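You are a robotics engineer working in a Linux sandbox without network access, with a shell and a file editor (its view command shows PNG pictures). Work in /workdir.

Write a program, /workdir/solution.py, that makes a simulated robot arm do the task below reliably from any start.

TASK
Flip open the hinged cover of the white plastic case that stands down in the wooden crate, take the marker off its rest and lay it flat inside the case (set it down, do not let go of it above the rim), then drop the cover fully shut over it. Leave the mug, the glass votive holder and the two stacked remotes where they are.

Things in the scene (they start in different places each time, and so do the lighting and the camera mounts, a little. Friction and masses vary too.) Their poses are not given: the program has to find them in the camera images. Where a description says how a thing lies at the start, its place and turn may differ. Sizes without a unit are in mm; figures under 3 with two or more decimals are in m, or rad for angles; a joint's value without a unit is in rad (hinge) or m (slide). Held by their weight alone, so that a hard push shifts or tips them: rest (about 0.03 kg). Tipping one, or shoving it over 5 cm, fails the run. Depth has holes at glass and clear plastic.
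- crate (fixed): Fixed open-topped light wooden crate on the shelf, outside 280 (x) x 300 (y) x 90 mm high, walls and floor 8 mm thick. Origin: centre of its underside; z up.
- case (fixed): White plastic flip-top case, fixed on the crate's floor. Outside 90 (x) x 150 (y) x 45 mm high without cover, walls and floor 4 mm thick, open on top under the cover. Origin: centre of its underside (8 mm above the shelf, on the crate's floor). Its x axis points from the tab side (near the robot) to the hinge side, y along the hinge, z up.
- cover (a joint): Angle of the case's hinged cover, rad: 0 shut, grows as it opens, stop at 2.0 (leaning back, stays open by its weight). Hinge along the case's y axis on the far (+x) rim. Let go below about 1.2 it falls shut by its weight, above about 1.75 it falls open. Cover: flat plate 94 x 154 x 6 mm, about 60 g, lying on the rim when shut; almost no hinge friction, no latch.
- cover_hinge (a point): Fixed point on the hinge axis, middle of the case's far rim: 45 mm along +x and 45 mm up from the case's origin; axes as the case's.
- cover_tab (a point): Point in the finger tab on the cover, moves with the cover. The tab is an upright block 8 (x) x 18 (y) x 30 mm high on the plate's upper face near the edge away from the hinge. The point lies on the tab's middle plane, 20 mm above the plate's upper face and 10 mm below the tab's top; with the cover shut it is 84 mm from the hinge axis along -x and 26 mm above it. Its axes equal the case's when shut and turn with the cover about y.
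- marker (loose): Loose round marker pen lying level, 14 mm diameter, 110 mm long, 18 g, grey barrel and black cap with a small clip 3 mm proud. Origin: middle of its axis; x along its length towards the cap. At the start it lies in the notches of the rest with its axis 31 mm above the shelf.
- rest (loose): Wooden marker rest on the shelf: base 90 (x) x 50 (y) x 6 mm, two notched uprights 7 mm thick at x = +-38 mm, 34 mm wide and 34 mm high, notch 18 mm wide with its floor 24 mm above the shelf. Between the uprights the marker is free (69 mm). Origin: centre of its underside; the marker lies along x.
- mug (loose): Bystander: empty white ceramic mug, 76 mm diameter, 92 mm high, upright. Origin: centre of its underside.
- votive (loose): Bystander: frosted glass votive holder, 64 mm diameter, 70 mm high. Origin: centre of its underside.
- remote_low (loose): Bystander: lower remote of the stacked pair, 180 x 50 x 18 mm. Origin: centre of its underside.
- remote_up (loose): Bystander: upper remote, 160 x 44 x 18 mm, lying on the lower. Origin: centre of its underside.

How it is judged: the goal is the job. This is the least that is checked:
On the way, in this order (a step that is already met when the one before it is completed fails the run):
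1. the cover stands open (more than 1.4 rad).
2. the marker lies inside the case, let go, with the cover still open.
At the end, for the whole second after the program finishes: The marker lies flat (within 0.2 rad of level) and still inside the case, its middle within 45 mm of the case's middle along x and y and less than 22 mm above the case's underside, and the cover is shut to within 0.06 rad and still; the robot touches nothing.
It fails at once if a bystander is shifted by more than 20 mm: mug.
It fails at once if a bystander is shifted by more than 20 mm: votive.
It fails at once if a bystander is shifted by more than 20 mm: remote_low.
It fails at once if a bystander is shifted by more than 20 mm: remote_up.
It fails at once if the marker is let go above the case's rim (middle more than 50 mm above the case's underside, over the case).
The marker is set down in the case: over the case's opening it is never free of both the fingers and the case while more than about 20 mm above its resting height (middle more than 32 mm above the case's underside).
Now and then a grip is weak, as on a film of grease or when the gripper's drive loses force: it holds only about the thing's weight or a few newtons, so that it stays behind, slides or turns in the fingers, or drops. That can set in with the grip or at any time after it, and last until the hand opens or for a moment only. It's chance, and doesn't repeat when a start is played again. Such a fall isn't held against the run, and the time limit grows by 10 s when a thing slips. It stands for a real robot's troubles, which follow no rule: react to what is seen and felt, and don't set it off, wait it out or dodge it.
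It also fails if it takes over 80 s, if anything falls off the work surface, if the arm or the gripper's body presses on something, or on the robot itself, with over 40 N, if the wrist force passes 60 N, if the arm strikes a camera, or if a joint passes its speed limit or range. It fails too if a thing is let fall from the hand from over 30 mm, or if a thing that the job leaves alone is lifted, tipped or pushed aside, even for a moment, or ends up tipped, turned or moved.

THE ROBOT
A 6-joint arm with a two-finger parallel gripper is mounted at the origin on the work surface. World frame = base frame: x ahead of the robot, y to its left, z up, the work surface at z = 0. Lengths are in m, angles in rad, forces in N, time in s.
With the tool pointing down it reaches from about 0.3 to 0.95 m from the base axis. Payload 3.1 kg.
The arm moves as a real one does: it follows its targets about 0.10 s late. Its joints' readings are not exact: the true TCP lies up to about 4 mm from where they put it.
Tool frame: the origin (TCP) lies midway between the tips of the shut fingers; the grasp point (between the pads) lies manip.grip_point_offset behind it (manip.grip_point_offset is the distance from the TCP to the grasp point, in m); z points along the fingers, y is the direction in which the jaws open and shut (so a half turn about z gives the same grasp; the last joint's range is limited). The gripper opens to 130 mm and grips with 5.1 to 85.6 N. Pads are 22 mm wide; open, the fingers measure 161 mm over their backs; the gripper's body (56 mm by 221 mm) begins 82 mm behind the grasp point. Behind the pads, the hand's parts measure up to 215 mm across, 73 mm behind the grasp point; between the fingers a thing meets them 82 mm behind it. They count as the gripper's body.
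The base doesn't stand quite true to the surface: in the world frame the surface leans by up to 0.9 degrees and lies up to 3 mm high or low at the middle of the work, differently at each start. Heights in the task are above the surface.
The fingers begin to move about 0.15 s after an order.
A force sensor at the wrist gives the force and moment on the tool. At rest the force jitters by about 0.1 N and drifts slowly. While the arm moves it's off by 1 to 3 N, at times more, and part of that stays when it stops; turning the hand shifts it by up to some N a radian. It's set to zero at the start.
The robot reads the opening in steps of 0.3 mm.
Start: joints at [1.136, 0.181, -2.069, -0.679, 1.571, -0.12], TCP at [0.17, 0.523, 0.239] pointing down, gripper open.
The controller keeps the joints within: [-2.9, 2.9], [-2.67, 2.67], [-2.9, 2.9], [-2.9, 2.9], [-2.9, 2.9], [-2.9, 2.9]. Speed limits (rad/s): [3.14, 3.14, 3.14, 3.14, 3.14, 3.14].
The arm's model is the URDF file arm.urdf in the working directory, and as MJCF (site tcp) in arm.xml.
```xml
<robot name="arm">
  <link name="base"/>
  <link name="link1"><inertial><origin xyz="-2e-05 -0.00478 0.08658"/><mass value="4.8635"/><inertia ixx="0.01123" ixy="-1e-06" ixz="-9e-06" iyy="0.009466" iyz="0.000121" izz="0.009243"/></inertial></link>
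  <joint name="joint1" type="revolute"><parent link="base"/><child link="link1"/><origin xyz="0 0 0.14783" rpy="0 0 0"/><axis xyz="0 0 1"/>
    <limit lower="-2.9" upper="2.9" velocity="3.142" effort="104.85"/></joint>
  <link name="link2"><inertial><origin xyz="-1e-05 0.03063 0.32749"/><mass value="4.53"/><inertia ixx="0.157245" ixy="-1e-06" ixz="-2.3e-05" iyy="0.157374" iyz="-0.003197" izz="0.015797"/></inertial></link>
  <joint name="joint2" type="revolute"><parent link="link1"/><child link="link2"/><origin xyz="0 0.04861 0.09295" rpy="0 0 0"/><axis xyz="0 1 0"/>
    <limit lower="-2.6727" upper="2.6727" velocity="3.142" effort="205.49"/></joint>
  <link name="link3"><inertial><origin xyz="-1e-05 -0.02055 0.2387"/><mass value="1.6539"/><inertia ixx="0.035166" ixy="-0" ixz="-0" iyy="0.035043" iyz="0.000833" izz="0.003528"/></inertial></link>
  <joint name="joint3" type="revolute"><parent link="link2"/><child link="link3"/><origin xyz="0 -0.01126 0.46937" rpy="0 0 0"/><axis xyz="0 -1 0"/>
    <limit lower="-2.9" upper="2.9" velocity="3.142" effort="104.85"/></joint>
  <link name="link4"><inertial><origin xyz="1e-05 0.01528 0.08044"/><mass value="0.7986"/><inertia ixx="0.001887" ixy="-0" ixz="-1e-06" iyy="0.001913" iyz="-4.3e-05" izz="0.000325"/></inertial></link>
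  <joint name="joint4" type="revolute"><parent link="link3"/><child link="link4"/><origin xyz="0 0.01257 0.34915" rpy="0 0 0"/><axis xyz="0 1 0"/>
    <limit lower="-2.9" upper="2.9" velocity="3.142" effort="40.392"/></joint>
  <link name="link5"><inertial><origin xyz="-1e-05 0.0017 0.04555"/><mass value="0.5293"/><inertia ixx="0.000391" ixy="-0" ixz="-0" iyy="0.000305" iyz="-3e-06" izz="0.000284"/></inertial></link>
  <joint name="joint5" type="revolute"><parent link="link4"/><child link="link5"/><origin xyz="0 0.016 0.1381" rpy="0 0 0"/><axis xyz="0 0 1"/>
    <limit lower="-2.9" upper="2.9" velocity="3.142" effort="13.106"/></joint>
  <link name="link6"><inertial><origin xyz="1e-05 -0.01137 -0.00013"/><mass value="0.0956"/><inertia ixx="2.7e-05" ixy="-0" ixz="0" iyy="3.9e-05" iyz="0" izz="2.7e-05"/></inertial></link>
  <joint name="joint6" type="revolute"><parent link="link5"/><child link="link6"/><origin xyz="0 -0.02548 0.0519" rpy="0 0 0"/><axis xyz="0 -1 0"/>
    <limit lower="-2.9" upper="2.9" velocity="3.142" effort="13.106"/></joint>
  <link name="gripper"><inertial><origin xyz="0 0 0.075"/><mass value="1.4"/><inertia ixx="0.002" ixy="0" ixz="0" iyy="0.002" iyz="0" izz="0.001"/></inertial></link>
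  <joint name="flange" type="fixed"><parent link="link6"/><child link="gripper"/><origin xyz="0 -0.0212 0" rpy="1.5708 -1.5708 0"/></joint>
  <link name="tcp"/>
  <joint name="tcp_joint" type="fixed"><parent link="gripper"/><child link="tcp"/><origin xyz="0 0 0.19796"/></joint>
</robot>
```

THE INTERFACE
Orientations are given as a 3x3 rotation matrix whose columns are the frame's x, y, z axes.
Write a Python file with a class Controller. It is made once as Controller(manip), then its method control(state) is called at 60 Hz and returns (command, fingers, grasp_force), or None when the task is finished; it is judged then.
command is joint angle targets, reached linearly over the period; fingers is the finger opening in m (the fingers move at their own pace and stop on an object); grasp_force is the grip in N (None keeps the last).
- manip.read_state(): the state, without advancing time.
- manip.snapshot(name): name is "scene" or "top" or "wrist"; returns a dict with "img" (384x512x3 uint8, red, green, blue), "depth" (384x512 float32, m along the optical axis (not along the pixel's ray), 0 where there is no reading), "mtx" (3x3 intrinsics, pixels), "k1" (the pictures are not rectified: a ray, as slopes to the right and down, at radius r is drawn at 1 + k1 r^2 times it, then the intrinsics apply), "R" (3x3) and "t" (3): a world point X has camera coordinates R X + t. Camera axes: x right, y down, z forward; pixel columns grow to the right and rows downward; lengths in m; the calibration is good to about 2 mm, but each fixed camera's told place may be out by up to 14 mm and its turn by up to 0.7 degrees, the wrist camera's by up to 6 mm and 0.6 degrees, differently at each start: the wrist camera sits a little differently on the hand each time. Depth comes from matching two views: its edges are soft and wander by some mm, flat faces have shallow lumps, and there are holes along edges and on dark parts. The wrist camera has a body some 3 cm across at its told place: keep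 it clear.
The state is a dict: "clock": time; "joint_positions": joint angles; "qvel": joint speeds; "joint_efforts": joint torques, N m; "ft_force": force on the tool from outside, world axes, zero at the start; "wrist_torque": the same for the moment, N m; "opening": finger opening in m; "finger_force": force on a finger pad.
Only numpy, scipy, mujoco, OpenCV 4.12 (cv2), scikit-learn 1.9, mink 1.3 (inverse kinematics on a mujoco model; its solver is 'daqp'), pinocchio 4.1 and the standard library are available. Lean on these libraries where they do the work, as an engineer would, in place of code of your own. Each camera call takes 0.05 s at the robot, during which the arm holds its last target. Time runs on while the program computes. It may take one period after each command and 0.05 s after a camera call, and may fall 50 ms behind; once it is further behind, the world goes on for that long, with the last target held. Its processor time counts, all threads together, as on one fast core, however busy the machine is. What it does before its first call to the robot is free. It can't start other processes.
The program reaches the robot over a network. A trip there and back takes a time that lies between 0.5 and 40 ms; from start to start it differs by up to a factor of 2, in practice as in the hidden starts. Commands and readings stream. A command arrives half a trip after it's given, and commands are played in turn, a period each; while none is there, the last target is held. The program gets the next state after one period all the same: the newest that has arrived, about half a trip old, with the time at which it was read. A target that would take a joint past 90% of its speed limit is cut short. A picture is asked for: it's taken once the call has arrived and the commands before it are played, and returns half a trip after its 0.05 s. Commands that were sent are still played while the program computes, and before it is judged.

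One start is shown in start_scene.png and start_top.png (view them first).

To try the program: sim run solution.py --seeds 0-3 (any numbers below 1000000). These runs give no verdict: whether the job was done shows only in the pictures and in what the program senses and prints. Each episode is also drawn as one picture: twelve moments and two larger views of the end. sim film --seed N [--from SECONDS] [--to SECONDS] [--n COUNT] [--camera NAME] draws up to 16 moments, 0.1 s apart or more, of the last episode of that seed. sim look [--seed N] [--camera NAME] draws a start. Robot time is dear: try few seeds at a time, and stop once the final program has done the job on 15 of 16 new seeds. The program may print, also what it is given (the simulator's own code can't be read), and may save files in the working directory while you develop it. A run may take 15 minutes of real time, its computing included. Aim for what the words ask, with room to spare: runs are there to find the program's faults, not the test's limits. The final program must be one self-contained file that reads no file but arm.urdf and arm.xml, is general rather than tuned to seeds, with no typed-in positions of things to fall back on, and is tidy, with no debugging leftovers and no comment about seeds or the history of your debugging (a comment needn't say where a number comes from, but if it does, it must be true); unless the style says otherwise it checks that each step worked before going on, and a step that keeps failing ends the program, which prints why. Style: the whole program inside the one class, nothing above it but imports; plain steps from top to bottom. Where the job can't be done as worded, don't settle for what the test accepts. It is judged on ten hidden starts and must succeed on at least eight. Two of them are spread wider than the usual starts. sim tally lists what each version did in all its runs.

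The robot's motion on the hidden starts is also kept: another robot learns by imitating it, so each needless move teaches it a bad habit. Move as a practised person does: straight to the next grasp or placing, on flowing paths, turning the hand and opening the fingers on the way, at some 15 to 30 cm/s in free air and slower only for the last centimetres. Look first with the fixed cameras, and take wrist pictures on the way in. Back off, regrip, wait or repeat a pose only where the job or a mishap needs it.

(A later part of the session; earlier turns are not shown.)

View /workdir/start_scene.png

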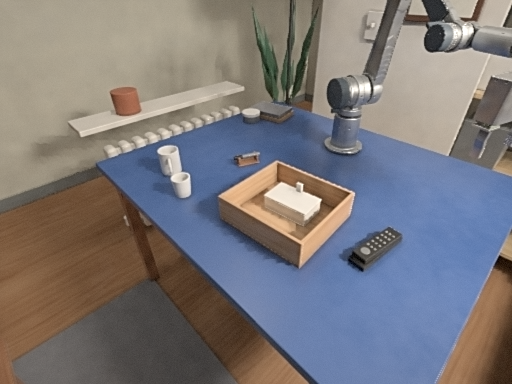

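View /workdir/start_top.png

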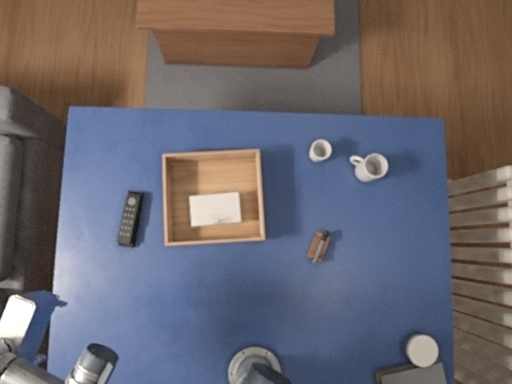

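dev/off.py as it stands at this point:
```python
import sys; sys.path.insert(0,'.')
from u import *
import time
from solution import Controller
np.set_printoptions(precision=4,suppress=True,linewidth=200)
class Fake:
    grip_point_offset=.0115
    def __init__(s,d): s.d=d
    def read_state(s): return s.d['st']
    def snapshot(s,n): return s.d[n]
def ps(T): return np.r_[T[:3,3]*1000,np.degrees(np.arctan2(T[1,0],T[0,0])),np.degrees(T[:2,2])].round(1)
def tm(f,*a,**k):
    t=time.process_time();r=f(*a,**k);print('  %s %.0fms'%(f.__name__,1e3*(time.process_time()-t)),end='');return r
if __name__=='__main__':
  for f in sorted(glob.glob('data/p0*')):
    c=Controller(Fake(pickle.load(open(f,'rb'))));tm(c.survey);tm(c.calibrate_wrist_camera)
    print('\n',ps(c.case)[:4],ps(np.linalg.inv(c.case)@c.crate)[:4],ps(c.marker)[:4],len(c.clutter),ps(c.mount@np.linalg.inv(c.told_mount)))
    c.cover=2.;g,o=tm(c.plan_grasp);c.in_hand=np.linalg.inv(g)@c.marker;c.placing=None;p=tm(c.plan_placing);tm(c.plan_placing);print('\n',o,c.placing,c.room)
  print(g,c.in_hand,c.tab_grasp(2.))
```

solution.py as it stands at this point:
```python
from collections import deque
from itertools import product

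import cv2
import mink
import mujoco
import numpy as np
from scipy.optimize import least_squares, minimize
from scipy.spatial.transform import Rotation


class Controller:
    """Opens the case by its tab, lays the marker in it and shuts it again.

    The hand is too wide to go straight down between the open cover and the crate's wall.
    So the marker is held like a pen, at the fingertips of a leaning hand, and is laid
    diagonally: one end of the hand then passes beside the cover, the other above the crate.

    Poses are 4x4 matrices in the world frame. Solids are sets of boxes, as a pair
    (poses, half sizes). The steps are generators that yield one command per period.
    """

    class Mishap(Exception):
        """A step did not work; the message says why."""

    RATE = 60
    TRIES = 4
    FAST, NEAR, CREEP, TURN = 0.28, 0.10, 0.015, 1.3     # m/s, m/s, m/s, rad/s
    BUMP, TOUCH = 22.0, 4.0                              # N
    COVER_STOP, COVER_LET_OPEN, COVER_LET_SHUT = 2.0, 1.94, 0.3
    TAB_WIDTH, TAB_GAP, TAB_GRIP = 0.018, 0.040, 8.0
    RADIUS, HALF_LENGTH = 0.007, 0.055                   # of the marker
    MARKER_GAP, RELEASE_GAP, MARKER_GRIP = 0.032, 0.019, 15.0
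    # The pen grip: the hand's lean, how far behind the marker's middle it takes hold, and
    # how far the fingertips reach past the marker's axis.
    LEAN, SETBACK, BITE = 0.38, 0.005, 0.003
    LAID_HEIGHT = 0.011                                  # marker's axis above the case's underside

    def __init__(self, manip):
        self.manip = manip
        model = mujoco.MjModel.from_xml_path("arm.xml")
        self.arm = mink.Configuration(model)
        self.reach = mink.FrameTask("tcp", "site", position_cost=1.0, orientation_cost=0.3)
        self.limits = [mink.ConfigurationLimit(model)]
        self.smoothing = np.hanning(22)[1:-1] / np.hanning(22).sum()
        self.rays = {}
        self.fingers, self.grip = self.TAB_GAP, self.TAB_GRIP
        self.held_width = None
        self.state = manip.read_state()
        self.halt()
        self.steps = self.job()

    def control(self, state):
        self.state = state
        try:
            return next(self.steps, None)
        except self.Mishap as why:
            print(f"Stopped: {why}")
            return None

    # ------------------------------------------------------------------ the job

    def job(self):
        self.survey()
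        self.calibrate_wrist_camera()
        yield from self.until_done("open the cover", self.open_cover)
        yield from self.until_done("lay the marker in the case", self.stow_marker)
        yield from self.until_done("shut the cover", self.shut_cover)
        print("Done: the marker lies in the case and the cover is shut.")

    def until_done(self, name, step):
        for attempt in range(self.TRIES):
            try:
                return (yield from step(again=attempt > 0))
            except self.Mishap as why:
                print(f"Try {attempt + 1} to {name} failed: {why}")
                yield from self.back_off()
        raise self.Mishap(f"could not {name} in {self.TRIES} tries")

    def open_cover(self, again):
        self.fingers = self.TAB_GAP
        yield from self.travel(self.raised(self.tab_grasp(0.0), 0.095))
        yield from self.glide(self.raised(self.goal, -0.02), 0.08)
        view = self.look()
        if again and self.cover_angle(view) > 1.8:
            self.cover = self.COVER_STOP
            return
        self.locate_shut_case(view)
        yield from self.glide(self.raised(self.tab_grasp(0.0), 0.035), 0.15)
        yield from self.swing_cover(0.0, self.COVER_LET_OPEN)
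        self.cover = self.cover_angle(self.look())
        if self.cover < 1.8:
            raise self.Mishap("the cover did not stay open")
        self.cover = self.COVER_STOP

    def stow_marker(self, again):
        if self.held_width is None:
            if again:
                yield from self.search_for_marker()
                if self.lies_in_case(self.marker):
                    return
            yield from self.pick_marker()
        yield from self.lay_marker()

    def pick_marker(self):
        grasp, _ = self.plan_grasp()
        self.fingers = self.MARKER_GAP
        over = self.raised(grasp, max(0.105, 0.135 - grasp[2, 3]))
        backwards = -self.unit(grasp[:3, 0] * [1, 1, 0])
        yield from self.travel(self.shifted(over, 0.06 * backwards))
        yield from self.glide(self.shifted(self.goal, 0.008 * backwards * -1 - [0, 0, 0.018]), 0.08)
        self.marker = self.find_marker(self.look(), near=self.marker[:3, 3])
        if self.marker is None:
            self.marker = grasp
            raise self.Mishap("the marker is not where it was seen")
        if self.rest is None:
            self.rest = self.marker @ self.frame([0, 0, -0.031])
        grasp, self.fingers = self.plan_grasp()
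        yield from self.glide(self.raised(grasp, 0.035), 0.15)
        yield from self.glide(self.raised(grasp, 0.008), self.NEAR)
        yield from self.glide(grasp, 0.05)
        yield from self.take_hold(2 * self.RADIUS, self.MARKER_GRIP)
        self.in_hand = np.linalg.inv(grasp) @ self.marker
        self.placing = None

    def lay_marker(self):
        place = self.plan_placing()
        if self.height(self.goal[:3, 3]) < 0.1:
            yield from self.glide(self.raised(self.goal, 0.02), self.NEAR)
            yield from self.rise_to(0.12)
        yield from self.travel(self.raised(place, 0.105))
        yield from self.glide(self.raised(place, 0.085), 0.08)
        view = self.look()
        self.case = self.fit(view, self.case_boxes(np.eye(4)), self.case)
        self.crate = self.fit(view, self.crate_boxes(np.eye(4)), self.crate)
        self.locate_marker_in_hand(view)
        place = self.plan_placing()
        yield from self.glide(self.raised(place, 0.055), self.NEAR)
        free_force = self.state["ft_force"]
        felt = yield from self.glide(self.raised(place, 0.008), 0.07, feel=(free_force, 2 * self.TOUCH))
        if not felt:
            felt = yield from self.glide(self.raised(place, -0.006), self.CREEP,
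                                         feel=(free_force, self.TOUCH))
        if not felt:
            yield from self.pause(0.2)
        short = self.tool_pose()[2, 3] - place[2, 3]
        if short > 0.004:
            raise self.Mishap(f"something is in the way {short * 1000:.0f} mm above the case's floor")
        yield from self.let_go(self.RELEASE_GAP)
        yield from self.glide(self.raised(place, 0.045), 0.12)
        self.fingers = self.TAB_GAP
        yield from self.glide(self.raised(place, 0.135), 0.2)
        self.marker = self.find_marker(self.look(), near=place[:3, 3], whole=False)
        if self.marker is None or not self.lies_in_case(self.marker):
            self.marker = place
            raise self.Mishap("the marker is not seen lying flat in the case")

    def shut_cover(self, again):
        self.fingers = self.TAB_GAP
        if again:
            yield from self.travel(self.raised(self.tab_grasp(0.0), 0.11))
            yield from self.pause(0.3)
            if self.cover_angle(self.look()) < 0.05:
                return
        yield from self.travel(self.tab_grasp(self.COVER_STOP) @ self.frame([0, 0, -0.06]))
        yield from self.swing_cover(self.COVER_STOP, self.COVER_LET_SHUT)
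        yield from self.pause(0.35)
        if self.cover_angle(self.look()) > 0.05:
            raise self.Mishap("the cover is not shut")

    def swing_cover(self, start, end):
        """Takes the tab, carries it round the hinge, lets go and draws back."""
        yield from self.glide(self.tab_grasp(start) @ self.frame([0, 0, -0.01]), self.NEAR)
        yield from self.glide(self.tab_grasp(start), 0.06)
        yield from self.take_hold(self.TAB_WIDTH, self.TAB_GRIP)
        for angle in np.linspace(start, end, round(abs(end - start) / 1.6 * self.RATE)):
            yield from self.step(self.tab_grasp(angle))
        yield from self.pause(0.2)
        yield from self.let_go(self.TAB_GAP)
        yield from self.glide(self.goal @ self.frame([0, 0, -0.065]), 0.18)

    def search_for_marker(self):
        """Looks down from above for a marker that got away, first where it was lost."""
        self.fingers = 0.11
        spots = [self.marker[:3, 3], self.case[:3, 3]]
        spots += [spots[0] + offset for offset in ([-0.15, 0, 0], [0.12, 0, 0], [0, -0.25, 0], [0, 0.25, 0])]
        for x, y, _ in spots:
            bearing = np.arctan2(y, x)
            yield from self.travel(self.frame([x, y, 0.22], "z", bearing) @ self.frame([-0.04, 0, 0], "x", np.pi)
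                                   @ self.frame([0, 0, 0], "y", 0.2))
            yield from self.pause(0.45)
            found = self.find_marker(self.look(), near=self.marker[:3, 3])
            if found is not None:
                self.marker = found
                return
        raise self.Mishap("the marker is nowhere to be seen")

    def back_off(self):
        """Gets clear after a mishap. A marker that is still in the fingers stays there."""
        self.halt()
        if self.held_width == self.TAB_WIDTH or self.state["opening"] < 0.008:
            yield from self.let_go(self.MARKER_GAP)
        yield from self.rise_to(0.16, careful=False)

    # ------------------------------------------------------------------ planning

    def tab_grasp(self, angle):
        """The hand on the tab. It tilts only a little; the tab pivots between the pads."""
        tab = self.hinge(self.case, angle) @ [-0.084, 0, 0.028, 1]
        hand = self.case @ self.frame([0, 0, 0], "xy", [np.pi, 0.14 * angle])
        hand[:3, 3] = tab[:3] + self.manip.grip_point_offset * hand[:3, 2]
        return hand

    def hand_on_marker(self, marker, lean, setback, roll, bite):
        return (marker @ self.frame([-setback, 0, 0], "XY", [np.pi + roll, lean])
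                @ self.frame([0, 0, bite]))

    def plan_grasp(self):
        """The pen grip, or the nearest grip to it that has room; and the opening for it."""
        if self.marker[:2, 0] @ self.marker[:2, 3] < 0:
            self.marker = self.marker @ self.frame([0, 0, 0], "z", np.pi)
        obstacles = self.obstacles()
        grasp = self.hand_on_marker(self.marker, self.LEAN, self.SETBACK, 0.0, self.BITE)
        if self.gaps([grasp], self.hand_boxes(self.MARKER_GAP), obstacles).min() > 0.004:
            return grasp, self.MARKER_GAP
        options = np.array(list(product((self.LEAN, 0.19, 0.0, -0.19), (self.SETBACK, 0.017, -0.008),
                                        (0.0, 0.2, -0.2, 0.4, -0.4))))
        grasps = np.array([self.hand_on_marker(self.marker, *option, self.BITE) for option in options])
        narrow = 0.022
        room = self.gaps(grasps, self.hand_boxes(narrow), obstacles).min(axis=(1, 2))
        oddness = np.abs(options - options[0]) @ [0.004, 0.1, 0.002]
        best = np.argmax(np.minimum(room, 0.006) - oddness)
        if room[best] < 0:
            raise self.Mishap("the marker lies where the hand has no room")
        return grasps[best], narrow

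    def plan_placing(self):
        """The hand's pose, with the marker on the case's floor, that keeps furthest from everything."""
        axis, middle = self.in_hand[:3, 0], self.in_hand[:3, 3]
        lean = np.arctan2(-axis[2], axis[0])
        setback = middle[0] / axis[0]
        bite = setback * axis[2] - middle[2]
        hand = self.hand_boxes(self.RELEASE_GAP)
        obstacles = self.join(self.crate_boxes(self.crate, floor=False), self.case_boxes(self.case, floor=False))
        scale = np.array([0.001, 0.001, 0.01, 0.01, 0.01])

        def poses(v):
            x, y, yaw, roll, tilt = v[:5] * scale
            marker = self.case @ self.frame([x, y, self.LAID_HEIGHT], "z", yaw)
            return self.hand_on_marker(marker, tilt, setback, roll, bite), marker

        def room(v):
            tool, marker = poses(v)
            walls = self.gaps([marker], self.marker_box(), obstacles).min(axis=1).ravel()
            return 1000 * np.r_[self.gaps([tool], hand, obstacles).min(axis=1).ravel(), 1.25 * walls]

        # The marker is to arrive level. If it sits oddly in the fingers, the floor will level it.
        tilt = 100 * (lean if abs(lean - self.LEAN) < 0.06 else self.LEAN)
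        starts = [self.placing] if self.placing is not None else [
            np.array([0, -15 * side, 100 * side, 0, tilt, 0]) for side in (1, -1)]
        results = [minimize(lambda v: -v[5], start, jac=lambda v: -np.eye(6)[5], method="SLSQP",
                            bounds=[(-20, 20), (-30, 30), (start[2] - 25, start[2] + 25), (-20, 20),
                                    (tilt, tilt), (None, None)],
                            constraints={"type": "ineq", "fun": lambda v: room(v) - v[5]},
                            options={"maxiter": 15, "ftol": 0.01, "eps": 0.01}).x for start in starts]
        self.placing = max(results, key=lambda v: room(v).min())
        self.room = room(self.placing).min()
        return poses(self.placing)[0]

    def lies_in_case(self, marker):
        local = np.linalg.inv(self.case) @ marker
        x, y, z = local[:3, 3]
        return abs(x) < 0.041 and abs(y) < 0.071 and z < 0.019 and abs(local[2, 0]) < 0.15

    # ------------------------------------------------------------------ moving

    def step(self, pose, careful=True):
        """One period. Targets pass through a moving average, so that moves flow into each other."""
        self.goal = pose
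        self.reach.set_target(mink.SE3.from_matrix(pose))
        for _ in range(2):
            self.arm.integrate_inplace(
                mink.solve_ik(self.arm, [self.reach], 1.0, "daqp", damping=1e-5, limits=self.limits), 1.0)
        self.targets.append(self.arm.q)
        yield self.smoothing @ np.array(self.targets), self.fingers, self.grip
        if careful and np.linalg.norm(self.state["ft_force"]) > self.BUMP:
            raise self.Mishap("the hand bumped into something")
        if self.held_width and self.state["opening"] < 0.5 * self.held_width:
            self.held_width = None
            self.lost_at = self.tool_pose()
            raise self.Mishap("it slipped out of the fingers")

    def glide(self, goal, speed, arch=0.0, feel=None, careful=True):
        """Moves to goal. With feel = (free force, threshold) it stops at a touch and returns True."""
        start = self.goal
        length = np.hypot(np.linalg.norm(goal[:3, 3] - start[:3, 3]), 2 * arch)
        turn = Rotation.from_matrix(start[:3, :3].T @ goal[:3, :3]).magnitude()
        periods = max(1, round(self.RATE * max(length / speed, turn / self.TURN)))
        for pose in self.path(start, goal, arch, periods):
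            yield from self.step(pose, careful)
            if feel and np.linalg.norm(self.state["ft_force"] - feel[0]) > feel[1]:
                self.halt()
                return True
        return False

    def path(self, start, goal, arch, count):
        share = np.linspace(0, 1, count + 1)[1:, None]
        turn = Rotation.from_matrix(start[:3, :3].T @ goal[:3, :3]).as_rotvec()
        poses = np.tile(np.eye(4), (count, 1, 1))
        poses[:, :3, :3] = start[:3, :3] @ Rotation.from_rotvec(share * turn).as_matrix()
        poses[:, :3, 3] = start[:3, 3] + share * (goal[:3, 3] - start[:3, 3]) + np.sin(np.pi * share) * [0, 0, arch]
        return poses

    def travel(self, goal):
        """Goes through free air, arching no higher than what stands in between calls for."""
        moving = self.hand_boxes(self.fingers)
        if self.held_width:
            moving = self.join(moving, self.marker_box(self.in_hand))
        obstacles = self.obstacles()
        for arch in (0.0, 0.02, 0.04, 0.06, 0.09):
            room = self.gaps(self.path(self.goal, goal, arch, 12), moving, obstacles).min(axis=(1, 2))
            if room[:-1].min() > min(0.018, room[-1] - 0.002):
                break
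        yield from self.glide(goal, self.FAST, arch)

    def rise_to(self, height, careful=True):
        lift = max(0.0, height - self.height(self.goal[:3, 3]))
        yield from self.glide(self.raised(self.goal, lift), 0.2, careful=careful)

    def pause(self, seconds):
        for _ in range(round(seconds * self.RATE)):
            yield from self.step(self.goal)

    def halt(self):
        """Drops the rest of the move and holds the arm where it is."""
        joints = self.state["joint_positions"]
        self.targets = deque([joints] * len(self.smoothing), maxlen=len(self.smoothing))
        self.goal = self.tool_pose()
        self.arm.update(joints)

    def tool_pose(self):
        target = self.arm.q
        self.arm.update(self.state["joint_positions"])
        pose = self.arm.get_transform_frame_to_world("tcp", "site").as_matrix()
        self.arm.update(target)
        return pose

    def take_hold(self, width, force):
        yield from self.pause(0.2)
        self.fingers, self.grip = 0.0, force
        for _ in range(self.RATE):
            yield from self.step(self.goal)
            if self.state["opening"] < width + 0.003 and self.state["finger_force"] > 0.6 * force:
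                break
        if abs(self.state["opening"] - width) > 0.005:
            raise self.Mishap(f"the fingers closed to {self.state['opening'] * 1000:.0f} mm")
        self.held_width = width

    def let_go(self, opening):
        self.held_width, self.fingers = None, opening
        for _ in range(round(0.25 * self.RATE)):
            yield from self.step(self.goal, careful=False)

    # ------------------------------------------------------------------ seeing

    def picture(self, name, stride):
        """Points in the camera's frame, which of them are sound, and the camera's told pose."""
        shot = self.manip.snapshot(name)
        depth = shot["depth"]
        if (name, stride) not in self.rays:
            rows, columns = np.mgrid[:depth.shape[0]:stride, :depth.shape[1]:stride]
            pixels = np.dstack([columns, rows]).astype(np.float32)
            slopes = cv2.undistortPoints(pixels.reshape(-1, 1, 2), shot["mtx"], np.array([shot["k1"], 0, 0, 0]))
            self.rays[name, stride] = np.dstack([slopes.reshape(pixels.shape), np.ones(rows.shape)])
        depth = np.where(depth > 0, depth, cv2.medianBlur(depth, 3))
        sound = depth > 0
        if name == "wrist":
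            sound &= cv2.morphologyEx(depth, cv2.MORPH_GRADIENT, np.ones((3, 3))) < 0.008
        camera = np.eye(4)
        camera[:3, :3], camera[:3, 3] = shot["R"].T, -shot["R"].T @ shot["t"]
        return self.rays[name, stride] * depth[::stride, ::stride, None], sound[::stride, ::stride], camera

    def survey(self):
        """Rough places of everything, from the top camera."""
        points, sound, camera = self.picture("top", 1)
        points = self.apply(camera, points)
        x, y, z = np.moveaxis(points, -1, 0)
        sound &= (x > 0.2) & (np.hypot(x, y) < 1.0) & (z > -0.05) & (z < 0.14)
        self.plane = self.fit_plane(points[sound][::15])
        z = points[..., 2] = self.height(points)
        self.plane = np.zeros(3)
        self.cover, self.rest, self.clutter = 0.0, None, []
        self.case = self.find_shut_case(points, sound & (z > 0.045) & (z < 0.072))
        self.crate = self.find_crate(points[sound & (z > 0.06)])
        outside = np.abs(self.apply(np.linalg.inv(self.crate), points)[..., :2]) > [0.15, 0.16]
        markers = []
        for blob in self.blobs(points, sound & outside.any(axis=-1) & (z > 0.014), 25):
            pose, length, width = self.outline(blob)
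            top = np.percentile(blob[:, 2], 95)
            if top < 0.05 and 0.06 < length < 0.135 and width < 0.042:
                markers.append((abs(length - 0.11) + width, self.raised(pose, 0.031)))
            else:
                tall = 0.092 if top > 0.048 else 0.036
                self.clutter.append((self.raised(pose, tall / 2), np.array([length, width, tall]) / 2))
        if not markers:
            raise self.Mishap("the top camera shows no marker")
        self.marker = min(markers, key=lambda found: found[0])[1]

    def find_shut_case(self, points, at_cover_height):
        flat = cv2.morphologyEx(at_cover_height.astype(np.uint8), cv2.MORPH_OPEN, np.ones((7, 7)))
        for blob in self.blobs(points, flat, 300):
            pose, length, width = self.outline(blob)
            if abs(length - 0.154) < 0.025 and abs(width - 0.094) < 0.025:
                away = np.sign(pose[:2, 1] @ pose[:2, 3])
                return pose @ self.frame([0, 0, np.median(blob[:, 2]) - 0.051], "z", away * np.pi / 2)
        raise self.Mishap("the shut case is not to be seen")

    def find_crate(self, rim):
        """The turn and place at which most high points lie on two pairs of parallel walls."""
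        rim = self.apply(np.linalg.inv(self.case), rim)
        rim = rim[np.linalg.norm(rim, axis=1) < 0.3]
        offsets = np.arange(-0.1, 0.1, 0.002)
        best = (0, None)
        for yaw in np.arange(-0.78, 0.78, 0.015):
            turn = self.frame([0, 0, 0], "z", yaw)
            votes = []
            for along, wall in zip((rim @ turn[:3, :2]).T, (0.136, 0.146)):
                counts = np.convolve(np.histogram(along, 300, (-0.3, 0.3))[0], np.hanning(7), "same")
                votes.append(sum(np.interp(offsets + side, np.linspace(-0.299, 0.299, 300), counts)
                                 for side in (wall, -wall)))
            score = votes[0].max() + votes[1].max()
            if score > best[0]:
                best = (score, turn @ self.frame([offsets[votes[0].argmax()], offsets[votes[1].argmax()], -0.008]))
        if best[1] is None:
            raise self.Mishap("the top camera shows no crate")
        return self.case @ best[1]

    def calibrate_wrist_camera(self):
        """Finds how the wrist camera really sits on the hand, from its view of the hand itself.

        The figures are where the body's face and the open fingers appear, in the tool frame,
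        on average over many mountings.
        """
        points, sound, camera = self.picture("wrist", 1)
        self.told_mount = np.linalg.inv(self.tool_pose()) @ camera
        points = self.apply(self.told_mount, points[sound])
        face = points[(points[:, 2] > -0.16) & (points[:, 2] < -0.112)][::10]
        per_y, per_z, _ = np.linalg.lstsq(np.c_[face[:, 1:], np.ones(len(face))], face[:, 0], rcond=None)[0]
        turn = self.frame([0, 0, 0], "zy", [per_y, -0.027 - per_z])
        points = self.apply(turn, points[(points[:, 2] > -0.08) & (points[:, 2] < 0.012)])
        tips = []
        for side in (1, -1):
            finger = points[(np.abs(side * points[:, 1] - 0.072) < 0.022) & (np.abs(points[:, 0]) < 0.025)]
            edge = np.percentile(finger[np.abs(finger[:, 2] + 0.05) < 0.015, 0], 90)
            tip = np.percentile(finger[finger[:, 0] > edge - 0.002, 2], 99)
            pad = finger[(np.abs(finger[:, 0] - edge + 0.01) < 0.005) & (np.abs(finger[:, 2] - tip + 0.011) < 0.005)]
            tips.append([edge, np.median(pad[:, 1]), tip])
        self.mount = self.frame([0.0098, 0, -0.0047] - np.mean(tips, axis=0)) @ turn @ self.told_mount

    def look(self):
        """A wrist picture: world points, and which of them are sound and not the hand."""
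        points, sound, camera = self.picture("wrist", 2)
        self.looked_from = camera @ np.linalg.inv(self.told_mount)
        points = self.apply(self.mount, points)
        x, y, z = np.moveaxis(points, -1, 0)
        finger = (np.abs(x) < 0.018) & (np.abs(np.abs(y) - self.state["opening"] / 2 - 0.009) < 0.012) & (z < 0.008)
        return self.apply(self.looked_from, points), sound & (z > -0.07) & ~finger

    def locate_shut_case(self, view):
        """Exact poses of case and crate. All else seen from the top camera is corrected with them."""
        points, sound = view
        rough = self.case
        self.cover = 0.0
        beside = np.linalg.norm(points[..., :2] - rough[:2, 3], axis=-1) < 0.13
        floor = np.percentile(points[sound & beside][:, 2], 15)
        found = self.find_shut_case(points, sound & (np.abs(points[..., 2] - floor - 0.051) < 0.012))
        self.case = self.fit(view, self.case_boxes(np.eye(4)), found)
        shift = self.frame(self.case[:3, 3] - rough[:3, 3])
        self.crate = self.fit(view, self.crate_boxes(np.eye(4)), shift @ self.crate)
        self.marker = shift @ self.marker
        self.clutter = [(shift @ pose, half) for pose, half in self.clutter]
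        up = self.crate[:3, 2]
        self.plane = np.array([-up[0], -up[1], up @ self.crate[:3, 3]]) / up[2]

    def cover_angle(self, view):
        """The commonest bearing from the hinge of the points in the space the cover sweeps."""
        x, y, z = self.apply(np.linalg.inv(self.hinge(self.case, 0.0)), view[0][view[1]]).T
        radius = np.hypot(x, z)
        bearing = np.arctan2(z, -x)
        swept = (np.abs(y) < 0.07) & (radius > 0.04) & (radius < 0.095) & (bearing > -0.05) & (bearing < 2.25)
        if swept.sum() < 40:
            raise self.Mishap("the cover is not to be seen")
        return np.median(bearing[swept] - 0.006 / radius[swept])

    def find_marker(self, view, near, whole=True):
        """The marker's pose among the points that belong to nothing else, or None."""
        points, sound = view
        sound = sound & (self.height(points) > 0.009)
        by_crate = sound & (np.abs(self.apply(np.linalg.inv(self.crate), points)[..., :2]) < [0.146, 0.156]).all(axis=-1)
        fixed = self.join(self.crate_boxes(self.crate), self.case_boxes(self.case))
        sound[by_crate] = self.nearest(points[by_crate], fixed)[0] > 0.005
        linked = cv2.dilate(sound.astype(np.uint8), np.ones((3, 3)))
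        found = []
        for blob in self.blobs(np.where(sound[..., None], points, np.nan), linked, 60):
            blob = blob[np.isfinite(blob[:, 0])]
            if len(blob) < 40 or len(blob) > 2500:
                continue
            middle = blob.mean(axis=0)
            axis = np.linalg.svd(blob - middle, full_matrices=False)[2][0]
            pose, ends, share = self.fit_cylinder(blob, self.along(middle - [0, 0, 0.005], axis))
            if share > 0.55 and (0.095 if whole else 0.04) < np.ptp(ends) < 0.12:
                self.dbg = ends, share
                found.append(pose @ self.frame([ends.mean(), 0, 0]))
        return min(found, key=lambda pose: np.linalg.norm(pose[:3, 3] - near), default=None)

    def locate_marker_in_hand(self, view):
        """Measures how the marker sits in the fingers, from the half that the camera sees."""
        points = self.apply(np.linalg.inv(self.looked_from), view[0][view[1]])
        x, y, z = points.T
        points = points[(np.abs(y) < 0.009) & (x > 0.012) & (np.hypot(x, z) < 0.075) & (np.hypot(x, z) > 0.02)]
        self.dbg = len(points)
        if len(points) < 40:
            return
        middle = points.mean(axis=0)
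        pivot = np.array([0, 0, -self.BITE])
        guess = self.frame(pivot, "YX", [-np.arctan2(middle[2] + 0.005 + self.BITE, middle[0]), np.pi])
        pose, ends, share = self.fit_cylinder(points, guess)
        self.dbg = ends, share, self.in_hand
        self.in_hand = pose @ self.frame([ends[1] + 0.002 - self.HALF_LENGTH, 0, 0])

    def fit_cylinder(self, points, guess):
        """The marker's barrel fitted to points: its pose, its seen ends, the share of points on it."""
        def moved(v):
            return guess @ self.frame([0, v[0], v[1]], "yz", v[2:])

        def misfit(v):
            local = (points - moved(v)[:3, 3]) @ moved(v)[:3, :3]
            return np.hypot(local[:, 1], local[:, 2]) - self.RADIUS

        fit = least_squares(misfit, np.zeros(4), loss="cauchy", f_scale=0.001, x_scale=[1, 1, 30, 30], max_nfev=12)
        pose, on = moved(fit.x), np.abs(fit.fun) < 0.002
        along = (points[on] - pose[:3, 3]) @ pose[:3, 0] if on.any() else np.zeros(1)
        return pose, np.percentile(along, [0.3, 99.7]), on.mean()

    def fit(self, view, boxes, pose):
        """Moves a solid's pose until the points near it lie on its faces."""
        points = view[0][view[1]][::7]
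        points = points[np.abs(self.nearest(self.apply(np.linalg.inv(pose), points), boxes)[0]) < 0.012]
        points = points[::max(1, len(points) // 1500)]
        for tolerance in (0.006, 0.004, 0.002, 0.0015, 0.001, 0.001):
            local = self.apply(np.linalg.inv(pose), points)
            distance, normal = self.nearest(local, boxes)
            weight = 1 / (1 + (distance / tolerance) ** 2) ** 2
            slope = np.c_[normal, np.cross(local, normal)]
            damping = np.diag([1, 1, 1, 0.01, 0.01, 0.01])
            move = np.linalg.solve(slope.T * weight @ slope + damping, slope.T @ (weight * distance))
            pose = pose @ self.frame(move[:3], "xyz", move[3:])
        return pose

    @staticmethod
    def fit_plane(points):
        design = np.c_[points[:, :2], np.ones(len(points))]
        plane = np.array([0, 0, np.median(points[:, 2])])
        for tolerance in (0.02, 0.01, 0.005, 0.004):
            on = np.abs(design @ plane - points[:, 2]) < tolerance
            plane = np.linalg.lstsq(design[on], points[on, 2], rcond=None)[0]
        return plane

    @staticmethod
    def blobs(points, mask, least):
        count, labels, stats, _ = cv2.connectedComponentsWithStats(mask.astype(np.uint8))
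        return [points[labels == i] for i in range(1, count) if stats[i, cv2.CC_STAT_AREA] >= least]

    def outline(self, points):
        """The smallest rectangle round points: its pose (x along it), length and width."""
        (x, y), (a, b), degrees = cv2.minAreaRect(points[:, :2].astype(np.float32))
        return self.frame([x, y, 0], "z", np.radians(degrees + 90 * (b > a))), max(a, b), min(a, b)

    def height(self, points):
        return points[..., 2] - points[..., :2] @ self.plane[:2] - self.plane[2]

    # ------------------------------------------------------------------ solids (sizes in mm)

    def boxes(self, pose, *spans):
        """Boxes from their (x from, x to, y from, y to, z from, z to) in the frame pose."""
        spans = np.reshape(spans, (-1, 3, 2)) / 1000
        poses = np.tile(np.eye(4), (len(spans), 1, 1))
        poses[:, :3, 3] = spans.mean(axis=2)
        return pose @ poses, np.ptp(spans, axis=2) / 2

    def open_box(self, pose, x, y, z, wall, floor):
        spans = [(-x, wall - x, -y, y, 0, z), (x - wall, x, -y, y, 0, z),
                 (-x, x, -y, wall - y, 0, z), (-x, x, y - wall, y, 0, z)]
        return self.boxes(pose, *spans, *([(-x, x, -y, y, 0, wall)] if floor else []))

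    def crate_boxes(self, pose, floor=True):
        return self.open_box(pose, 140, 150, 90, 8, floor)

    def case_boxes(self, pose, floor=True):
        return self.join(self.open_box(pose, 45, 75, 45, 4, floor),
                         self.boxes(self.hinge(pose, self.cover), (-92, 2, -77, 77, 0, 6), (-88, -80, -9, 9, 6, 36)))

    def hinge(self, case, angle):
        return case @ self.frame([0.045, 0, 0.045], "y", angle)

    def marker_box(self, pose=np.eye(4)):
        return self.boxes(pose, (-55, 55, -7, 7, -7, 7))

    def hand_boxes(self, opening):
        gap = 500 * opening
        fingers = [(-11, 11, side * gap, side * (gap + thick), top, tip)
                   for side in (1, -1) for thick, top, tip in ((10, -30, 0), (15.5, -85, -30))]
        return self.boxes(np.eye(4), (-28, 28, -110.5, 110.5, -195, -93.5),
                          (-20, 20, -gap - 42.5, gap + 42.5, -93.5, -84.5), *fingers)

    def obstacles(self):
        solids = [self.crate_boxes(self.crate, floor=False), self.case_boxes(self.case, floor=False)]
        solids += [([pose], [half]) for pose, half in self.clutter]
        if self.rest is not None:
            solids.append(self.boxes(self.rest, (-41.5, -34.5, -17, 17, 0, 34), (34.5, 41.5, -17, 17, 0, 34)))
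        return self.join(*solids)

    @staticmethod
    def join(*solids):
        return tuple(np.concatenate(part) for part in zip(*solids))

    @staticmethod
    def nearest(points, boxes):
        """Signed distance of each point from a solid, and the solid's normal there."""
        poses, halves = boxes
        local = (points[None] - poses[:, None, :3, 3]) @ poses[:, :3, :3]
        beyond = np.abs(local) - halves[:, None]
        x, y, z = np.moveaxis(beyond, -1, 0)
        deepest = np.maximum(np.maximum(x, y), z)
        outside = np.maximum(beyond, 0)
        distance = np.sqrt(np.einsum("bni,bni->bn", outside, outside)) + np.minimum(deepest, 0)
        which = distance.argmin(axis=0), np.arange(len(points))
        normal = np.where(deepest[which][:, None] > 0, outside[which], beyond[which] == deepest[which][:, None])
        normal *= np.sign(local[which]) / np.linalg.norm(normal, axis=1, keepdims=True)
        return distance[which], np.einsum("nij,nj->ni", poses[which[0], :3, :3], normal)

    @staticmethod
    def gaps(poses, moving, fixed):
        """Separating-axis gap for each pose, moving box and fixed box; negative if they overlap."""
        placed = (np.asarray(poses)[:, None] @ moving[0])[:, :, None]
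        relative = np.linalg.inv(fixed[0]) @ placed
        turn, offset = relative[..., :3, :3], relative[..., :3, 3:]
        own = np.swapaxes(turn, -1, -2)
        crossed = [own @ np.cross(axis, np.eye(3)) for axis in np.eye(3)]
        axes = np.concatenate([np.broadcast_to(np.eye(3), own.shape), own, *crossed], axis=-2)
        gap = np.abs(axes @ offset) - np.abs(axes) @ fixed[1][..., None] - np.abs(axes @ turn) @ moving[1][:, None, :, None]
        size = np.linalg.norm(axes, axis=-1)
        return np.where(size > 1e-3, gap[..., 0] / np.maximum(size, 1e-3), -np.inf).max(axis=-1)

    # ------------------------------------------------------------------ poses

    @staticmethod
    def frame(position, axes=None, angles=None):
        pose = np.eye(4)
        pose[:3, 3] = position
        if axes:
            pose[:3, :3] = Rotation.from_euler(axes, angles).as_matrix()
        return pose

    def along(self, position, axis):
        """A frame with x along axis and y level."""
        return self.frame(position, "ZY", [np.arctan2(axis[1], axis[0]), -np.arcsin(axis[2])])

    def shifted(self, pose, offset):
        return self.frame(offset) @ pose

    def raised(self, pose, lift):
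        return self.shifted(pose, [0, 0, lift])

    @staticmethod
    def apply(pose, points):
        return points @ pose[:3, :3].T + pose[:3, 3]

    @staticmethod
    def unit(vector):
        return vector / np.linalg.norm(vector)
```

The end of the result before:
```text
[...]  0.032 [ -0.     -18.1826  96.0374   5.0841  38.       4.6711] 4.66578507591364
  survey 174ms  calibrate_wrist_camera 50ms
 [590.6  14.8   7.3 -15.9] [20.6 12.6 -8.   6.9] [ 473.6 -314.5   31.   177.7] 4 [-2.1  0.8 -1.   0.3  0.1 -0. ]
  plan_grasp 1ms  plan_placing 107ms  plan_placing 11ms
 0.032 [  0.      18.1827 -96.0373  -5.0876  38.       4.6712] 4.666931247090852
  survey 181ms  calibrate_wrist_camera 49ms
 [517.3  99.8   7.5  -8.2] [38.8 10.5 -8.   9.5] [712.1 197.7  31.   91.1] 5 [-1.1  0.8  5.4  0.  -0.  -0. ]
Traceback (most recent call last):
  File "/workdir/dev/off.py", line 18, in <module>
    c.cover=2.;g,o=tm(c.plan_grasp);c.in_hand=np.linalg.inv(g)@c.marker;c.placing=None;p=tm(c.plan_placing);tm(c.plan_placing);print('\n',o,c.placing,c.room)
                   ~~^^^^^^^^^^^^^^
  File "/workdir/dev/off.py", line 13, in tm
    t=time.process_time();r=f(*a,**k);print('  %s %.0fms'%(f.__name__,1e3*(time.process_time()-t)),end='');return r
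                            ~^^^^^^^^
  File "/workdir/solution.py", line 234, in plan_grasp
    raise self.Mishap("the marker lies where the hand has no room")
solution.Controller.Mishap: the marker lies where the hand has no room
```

```bash
cd /workdir; cat > dev/vis.py <<'E'
from off import *
def proj(s,P):
    X=P@s['R'].T+s['t'];x=X[:,:2]/X[:,2:];x=x*(1+s['k1']*(x**2).sum(1,keepdims=True));return x*s['mtx'][0,0]+s['mtx'][:2,2]
def draw(im,s,boxes,col,k=1):
    for T,h in zip(*boxes):
        C=np.array([[1,1,1],[1,-1,1],[-1,-1,1],[-1,1,1]])*h@T[:3,:3].T+T[:3,3]
        cv2.polylines(im,[((proj(s,C)+.5)*k*16-8).astype(np.int32)],True,col,1,cv2.LINE_AA,4)
if __name__=='__main__':
  o=[]
  for f in sorted(glob.glob('data/p0*'))[:12]:
    d=pickle.load(open(f,'rb'));c=Controller(Fake(d));c.survey();s=d['top']
    im=hm(cloud(s)[...,2],-.02,.1,s['depth']>0)
    draw(im,s,c.obstacles(),(255,255,255));draw(im,s,c.marker_box(c.marker),(255,0,255));o.append(cv2.resize(im[90:310,80:440],None,fx=1.6,fy=1.6))
    print(ps(c.case)[:4],ps(np.linalg.inv(c.case)@c.crate)[:4],ps(c.marker)[:4])
  cv2.imwrite('m.png',np.vstack([np.hstack(o[i:i+3]) for i in range(0,12,3)]))
E
python dev/vis.py
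```

View /workdir/m.png

```text
[619.  180.6   7.2  -1.1] [ 13.1 -41.9  -8.   -6.9] [ 563.9 -111.4   31.   154.2]
[590.6  14.8   7.3 -15.9] [20.6 12.6 -8.   6.9] [ 473.6 -314.5   31.   177.7]
[517.3  99.8   7.5  -8.2] [38.8 10.5 -8.   9.5] [712.1 197.7  31.   91.1]
[606.6 127.    7.1 -15.8] [ 33.  -17.3  -8.    8.6] [ 462.9 -146.4   31.   168.2]
[529.5 219.5   7.3   5.5] [33.9  3.5 -8.   2.6] [ 454.6 -278.6   31.   164.2]
[495.5 180.6   7.8 -15.1] [40.6 11.5 -8.  10.3] [ 359.2 -293.9   31.   159.1]
[623.2 163.3   6.7   2. ] [17.5  9.1 -8.   3.4] [ 463.  -171.5   31.   158.2]
[613.5 -17.3   7.5  -8.5] [11.  -8.9 -8.   6. ] [ 628.3 -192.5   31.   179.8]
[509.6 234.9   7.2   1.9] [ 32.4 -35.6  -8.   -6. ] [ 393.6 -314.7   31.   179.6]
[466.2 225.8   7.7 -15.9] [ 40.5 -30.8  -8.    7.7] [ 412.4 -141.5   31.   176.8]
[470.1  75.1   6.9 -16.9] [31.1 28.6 -8.  11.2] [ 590.8 -300.9   31.     6.6]
[510.4  64.3   6.4   1.3] [32.4 18.3 -8.  -6.9] [ 477.1 -125.8   31.    13. ]
```

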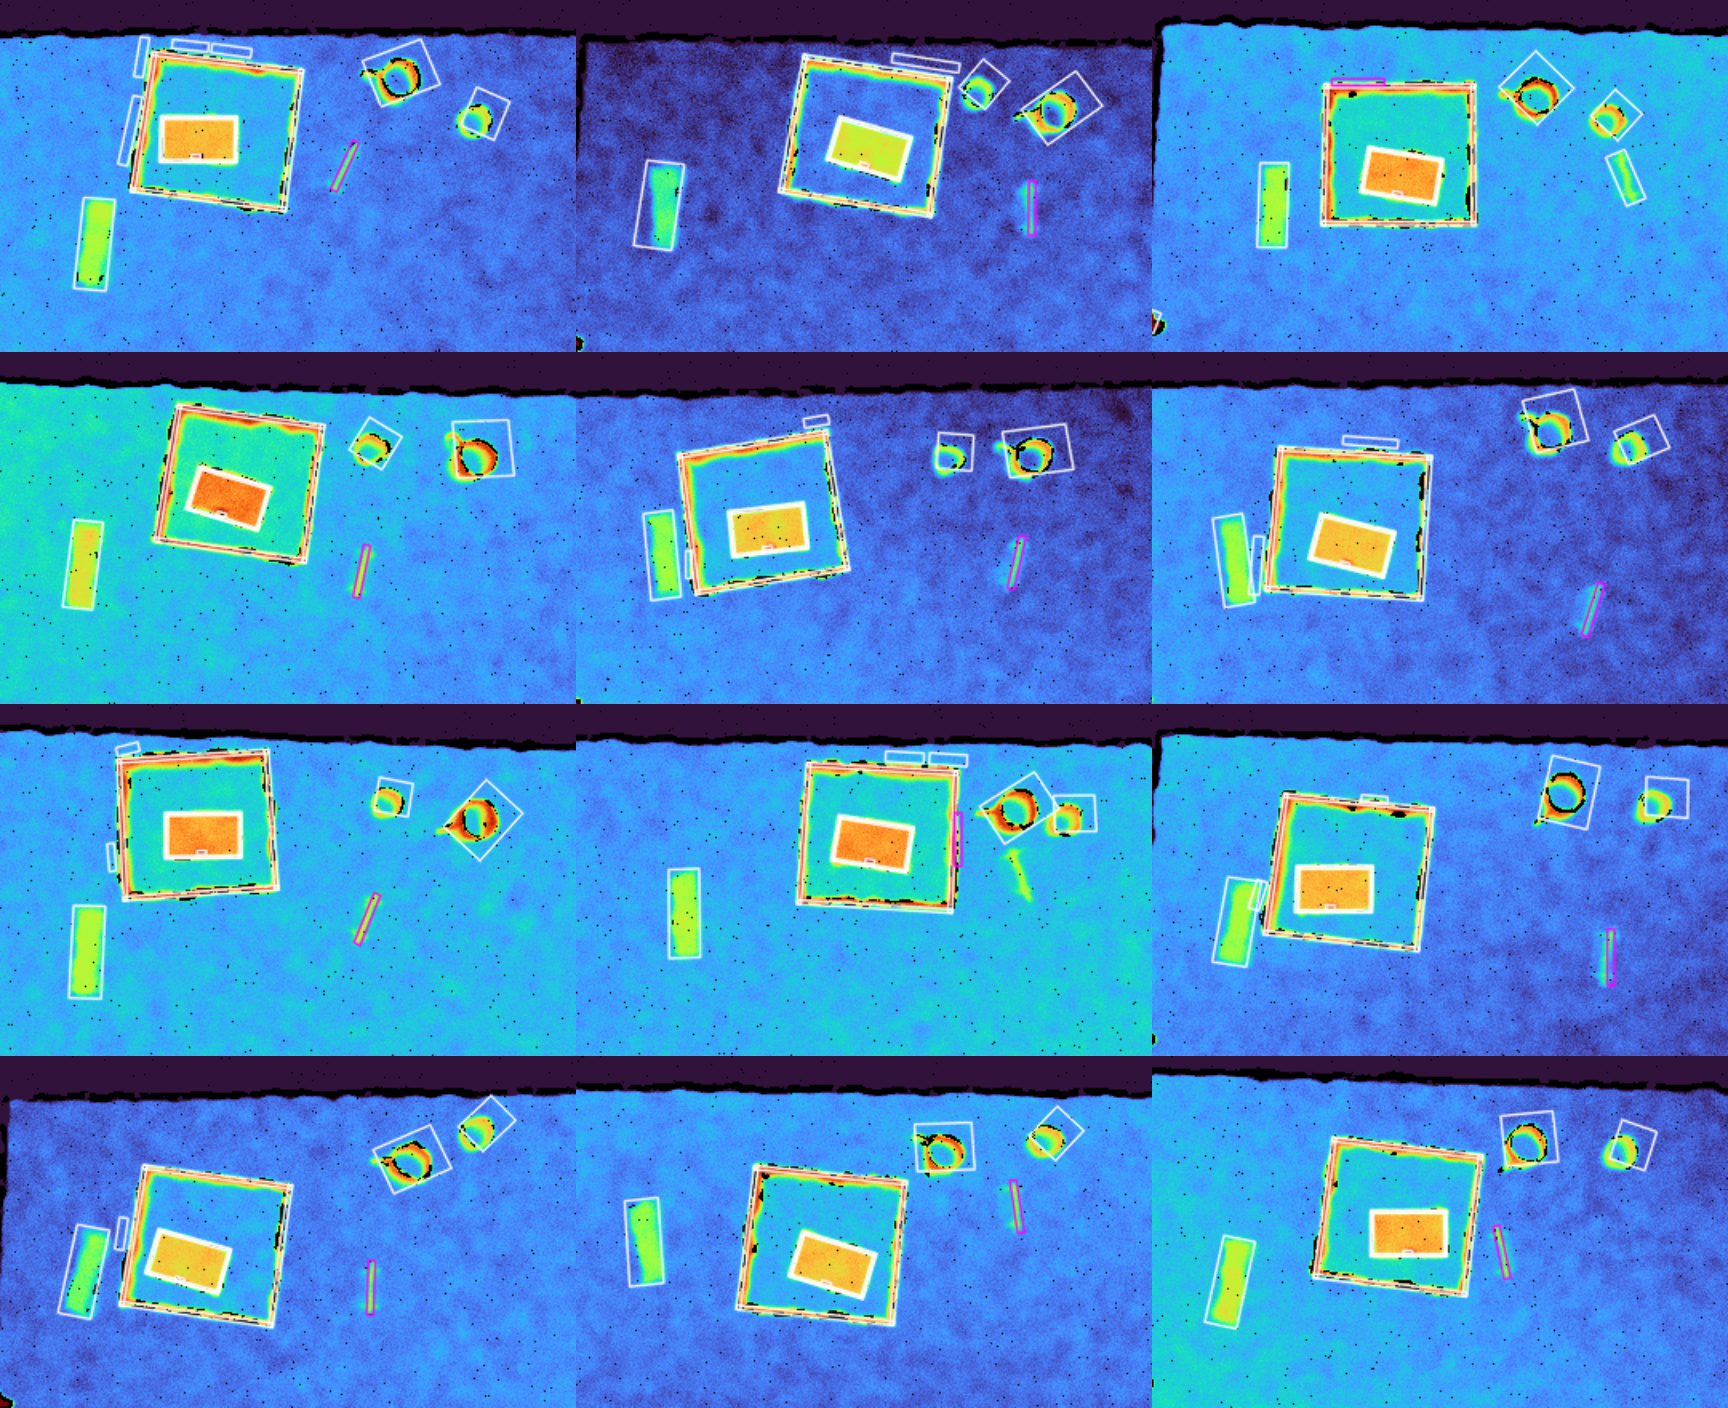

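```bash
cd /workdir; python - <<'E'
s=open('solution.py').read()
a=s.index("        outside = np.abs(self.apply(np.linalg.inv(self.crate), points)");b=s.index("        if not markers:")
s=s[:a]+'''        outside = sound & (np.abs(self.apply(np.linalg.inv(self.crate), points)[..., :2]) > [0.155, 0.165]).any(axis=-1)
        tall = sound & (z > 0.048)
        for blob in self.blobs(points, outside & tall, 40):
            pose, length, width = self.outline(blob)
            self.clutter.append((self.raised(pose, 0.046), np.array([length, width, 0.092]) / 2))
        fringe = cv2.dilate(tall.astype(np.uint8), cv2.getStructuringElement(cv2.MORPH_ELLIPSE, (13, 13))) > 0
        markers = []
        for blob in self.blobs(points, outside & ~fringe & (z > 0.014), 40):
            pose, length, width = self.outline(blob)
            if 0.06 < length < 0.14 and width < 0.055:
                crest = self.outline(blob[blob[:, 2] > np.median(blob[:, 2])])[0]
                markers.append((abs(length - 0.11) - blob[:, 2].mean(), self.raised(crest, 0.031)))
            else:
                self.clutter.append((self.raised(pose, 0.018), np.array([length, width, 0.036]) / 2))
'''+s[b:]
s=s.replace("        self.marker = min(markers,","        self.dbg=[m[0] for m in markers]\n        self.marker = min(markers,")
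open('solution.py','w').write(s)
E
sed -i 's/ps(c.marker)\[:4\])$/ps(c.marker)[:4],c.dbg,len(c.clutter))/' dev/vis.py; python dev/vis.py
cat > dev/wrap.py <<'E'

import pickle, time
Base=Controller
class Rec:
    def __init__(s,m,o): s.m=m; s.o=o; s.grip_point_offset=m.grip_point_offset
    def read_state(s):
        st=s.m.read_state(); s.o.d['st']=st; return st
    def snapshot(s,n):
        r=s.m.snapshot(n); s.o.d['shots'].append((n,s.o.state,r,{k:getattr(s.o,k,None) for k in('case','crate','marker','cover','in_hand','plane','mount','told_mount','rest')})); return r
def _ps(T): return np.r_[T[:3,3]*1000,np.degrees(np.arctan2(T[1,0],T[0,0])),np.degrees(T[:2,2])].round(1)
class Controller(Base):
    def __init__(s,m):
        s.d={'shots':[],'log':[]}; np.set_printoptions(precision=4,suppress=True,linewidth=200)
        super().__init__(Rec(m,s))
    def P(s,*a): print('%.2f'%s.state['clock'],*a)
    def control(s,st):
        t=time.process_time()
        try: r=super().control(st)
        except Exception:
            import traceback; print(traceback.format_exc()); r=None
        dt=time.process_time()-t
        if r is not None: s.d['log'].append(np.r_[st['clock'],st['joint_positions'],r[0],st['ft_force'],st['opening'],st['finger_force'],r[1],dt,st['wrist_torque']])
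        else:
            s.d['shots'].append(('end',st,s.manip.m.snapshot('scene'),{}))
            L=np.array(s.d['log']); print('slow',[(round(l[0],1),int(l[19]*1e3)) for l in L.tolist() if l[19]>.03])
            n='data/r_%d.pkl'%(time.time()*1000%1e8); print(n); pickle.dump(s.d,open(n,'wb'))
        return r
    def fit(s,v,b,p):
        r=super().fit(v,b,p); s.P('fit',_ps(r),'moved',_ps(np.linalg.inv(p)@r)); return r
    def cover_angle(s,v):
        r=super().cover_angle(v); s.P('cover %.3f'%r); return r
    def find_marker(s,*a,**k):
        r=super().find_marker(*a,**k); s.P('marker',None if r is None else (_ps(r),round(s.height(r[:3,3])*1e3,1),'in case',_ps(np.linalg.inv(s.case)@r))); return r
    def locate_marker_in_hand(s,v):
        f=lambda T:(T[:3,3].round(4)*1e3,round(float(np.arctan2(-T[2,0],T[0,0])),3))
        a=f(s.in_hand); r=super().locate_marker_in_hand(v); s.P('in hand',*a,'->',*f(s.in_hand)); return r
    def plan_placing(s,*a,**k):
        r=super().plan_placing(*a,**k); s.P('placing',s.placing.round(1)); s.pl=r; return r
    def let_go(s,o):
        s.P('let go; open %.1f'%(s.state['opening']*1e3),'F',s.state['ft_force'].round(1),'vs place',(s.tool_pose()-s.pl)[:3,3].round(4)*1e3 if o==s.RELEASE_GAP else '')
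        yield from super().let_go(o)
    def back_off(s):
        s.P('back off at',_ps(s.tool_pose()),s.state['ft_force'].round(1)); yield from super().back_off()
E
cat > dev/run.sh <<'E'
cd /workdir; cat solution.py dev/wrap.py $2 > dev/traced.py; sim run dev/traced.py --seeds $1
E
sh dev/run.sh 0
```

```text
[619.  180.6   7.2  -1.1] [ 13.1 -41.9  -8.   -6.9] [ 560.2 -113.2   31.   153.2] [np.float64(-0.019380777987884682)] 3
[590.6  14.8   7.3 -15.9] [20.6 12.6 -8.   6.9] [ 473.2 -311.4   31.   175.9] [np.float64(-0.023300621652886995)] 3
[517.3  99.8   7.5  -8.2] [38.8 10.5 -8.   9.5] [ 525.2 -356.7   31.    17.2] [np.float64(-0.022286242351816393)] 3
[606.6 127.    7.1 -15.8] [ 33.  -17.3  -8.    8.6] [ 462.7 -145.1   31.   165. ] [np.float64(-0.02547313998641773)] 3
[529.5 219.5   7.3   5.5] [33.9  3.5 -8.   2.6] [ 453.8 -279.8   31.   167. ] [np.float64(-0.023697287644911306)] 3
[495.5 180.6   7.8 -15.1] [40.6 11.5 -8.  10.3] [ 357.5 -292.9   31.   159.5] [np.float64(-0.02430527656125496)] 4
[623.2 163.3   6.7   2. ] [17.5  9.1 -8.   3.4] [ 463.2 -168.9   31.   157.3] [np.float64(-0.02007138025467192)] 3
[613.5 -17.3   7.5  -8.5] [11.  -8.9 -8.   6. ] [ 558.9 -318.3   31.    21.9] [np.float64(-0.020479709205842994)] 3
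[509.6 234.9   7.2   1.9] [ 32.4 -35.6  -8.   -6. ] [ 394.7 -309.6   31.   168.5] [np.float64(-0.01974760586933729)] 5
[466.2 225.8   7.7 -15.9] [ 40.5 -30.8  -8.    7.7] [ 413.6 -143.    31.   178.6] [np.float64(-0.02425443724759186)] 3
[470.1  75.1   6.9 -16.9] [31.1 28.6 -8.  11.2] [ 590.6 -299.3   31.     1.1] [np.float64(-0.018724367075890775)] 4
[510.4  64.3   6.4   1.3] [32.4 18.3 -8.  -6.9] [ 478.3 -127.7   31.    14.8] [np.float64(-0.02102712340466659)] 4
seed 0: ran (29.04 s)
  peaks (forces smoothed over 0.04 s; joint_speed as a share of its limit): {'wrist_N': 12.11, 'joint_speed': 0.81}
  printed:
    2.31 fit [609.8 177.1   5.9  -1.5   0.3  -0.9] moved [ 5.  -0.6 -0.   0.2  0.4 -0.9]
    2.31 fit [619.5 135.7  -2.8  -8.4   0.3  -1. ] moved [-2.5  0.3 -0.7 -0.4  0.5 -0.9]
    4.98 let go; open 17.9 F [2.  0.1 1.1] vs place 
    5.60 cover 1.935
    7.17 marker None
    Try 1 to lay the marker in the case failed: the marker is not where it was seen
    7.17 back off at [504.5 -82.3 135.5 -26.1  18.2  -9. ] [-0.8 -1.7  1.5]
    8.03 marker None
    9.55 marker None
    11.31 marker None
    12.79 marker (array([ 554.3, -111.5,   26.9,  151.1,   -0.8,    0.5]), np.float64(33.5), 'in case', array([ -48. , -289.6,   25.3,  152.6,   -1.2,    1.4]))
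    13.68 marker None
    Try 2 to lay the marker in the case failed: the marker is not where it was seen
    13.68 back off at [510.1 -82.3 137.7 -27.5  18.9  -9.7] [-1.1 -0.2 -0.1]
    14.53 marker None
    16.03 marker None
    17.75 marker None
    19.23 marker None
    20.68 marker None
    22.88 marker (array([ 547.2, -108.8,   24.3,  152.9,    0.1,   -0.1]), np.float64(30.8), 'in case', array([ -55.2, -287.2,   22.7,  154.4,   -0.2,    0.9]))
    24.01 marker None
    Try 3 to lay the marker in the case failed: the marker is not where it was seen
    24.01 back off at [493.4 -72.1 137.1 -25.1  18.6  -9.1] [-1.4 -7.9  0.2]
    24.86 marker (array([565.6,   1.6,  81.5, 171.9,   0.4,  -0.1]), np.float64(86.2), 'in case', array([ -40. , -175.4,   78.1,  173.5,    0. ,    0.9]))
    25.59 marker (array([552.8,   0.8,  81.8, 171.3,   0.4,  -0.1]), np.float64(86.5), 'in case', array([ -52.8, -176.6,   78.4,  172.8,   -0. ,    0.9]))
    Try 4 to lay the marker in the case failed: the fingers closed to 8 mm
    27.03 back off at [549.6   4.1  79.3  -8.8  20.8  -2.7] [10.1  9.4 -4.1]
    27.03 let go; open 7.9 F [10.1  9.4 -4.1] vs place 
    Stopped: could not lay the marker in the case in 4 tries
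    slow [(0.0, 298), (2.3, 62), (7.2, 81), (8.0, 107), (9.6, 160), (11.3, 64), (12.8, 152), (13.7, 87), (14.5, 139), (16.0, 118), (17.8, 73), (19.2, 127), (20.7, 82), (22.9, 177), (24.0, 99), (24.9, 99), (25.6, 129)]
    data/r_17418738.pkl
seed 0 drawn, picture: /workdir/pics/film_15_0.png
1 run
```

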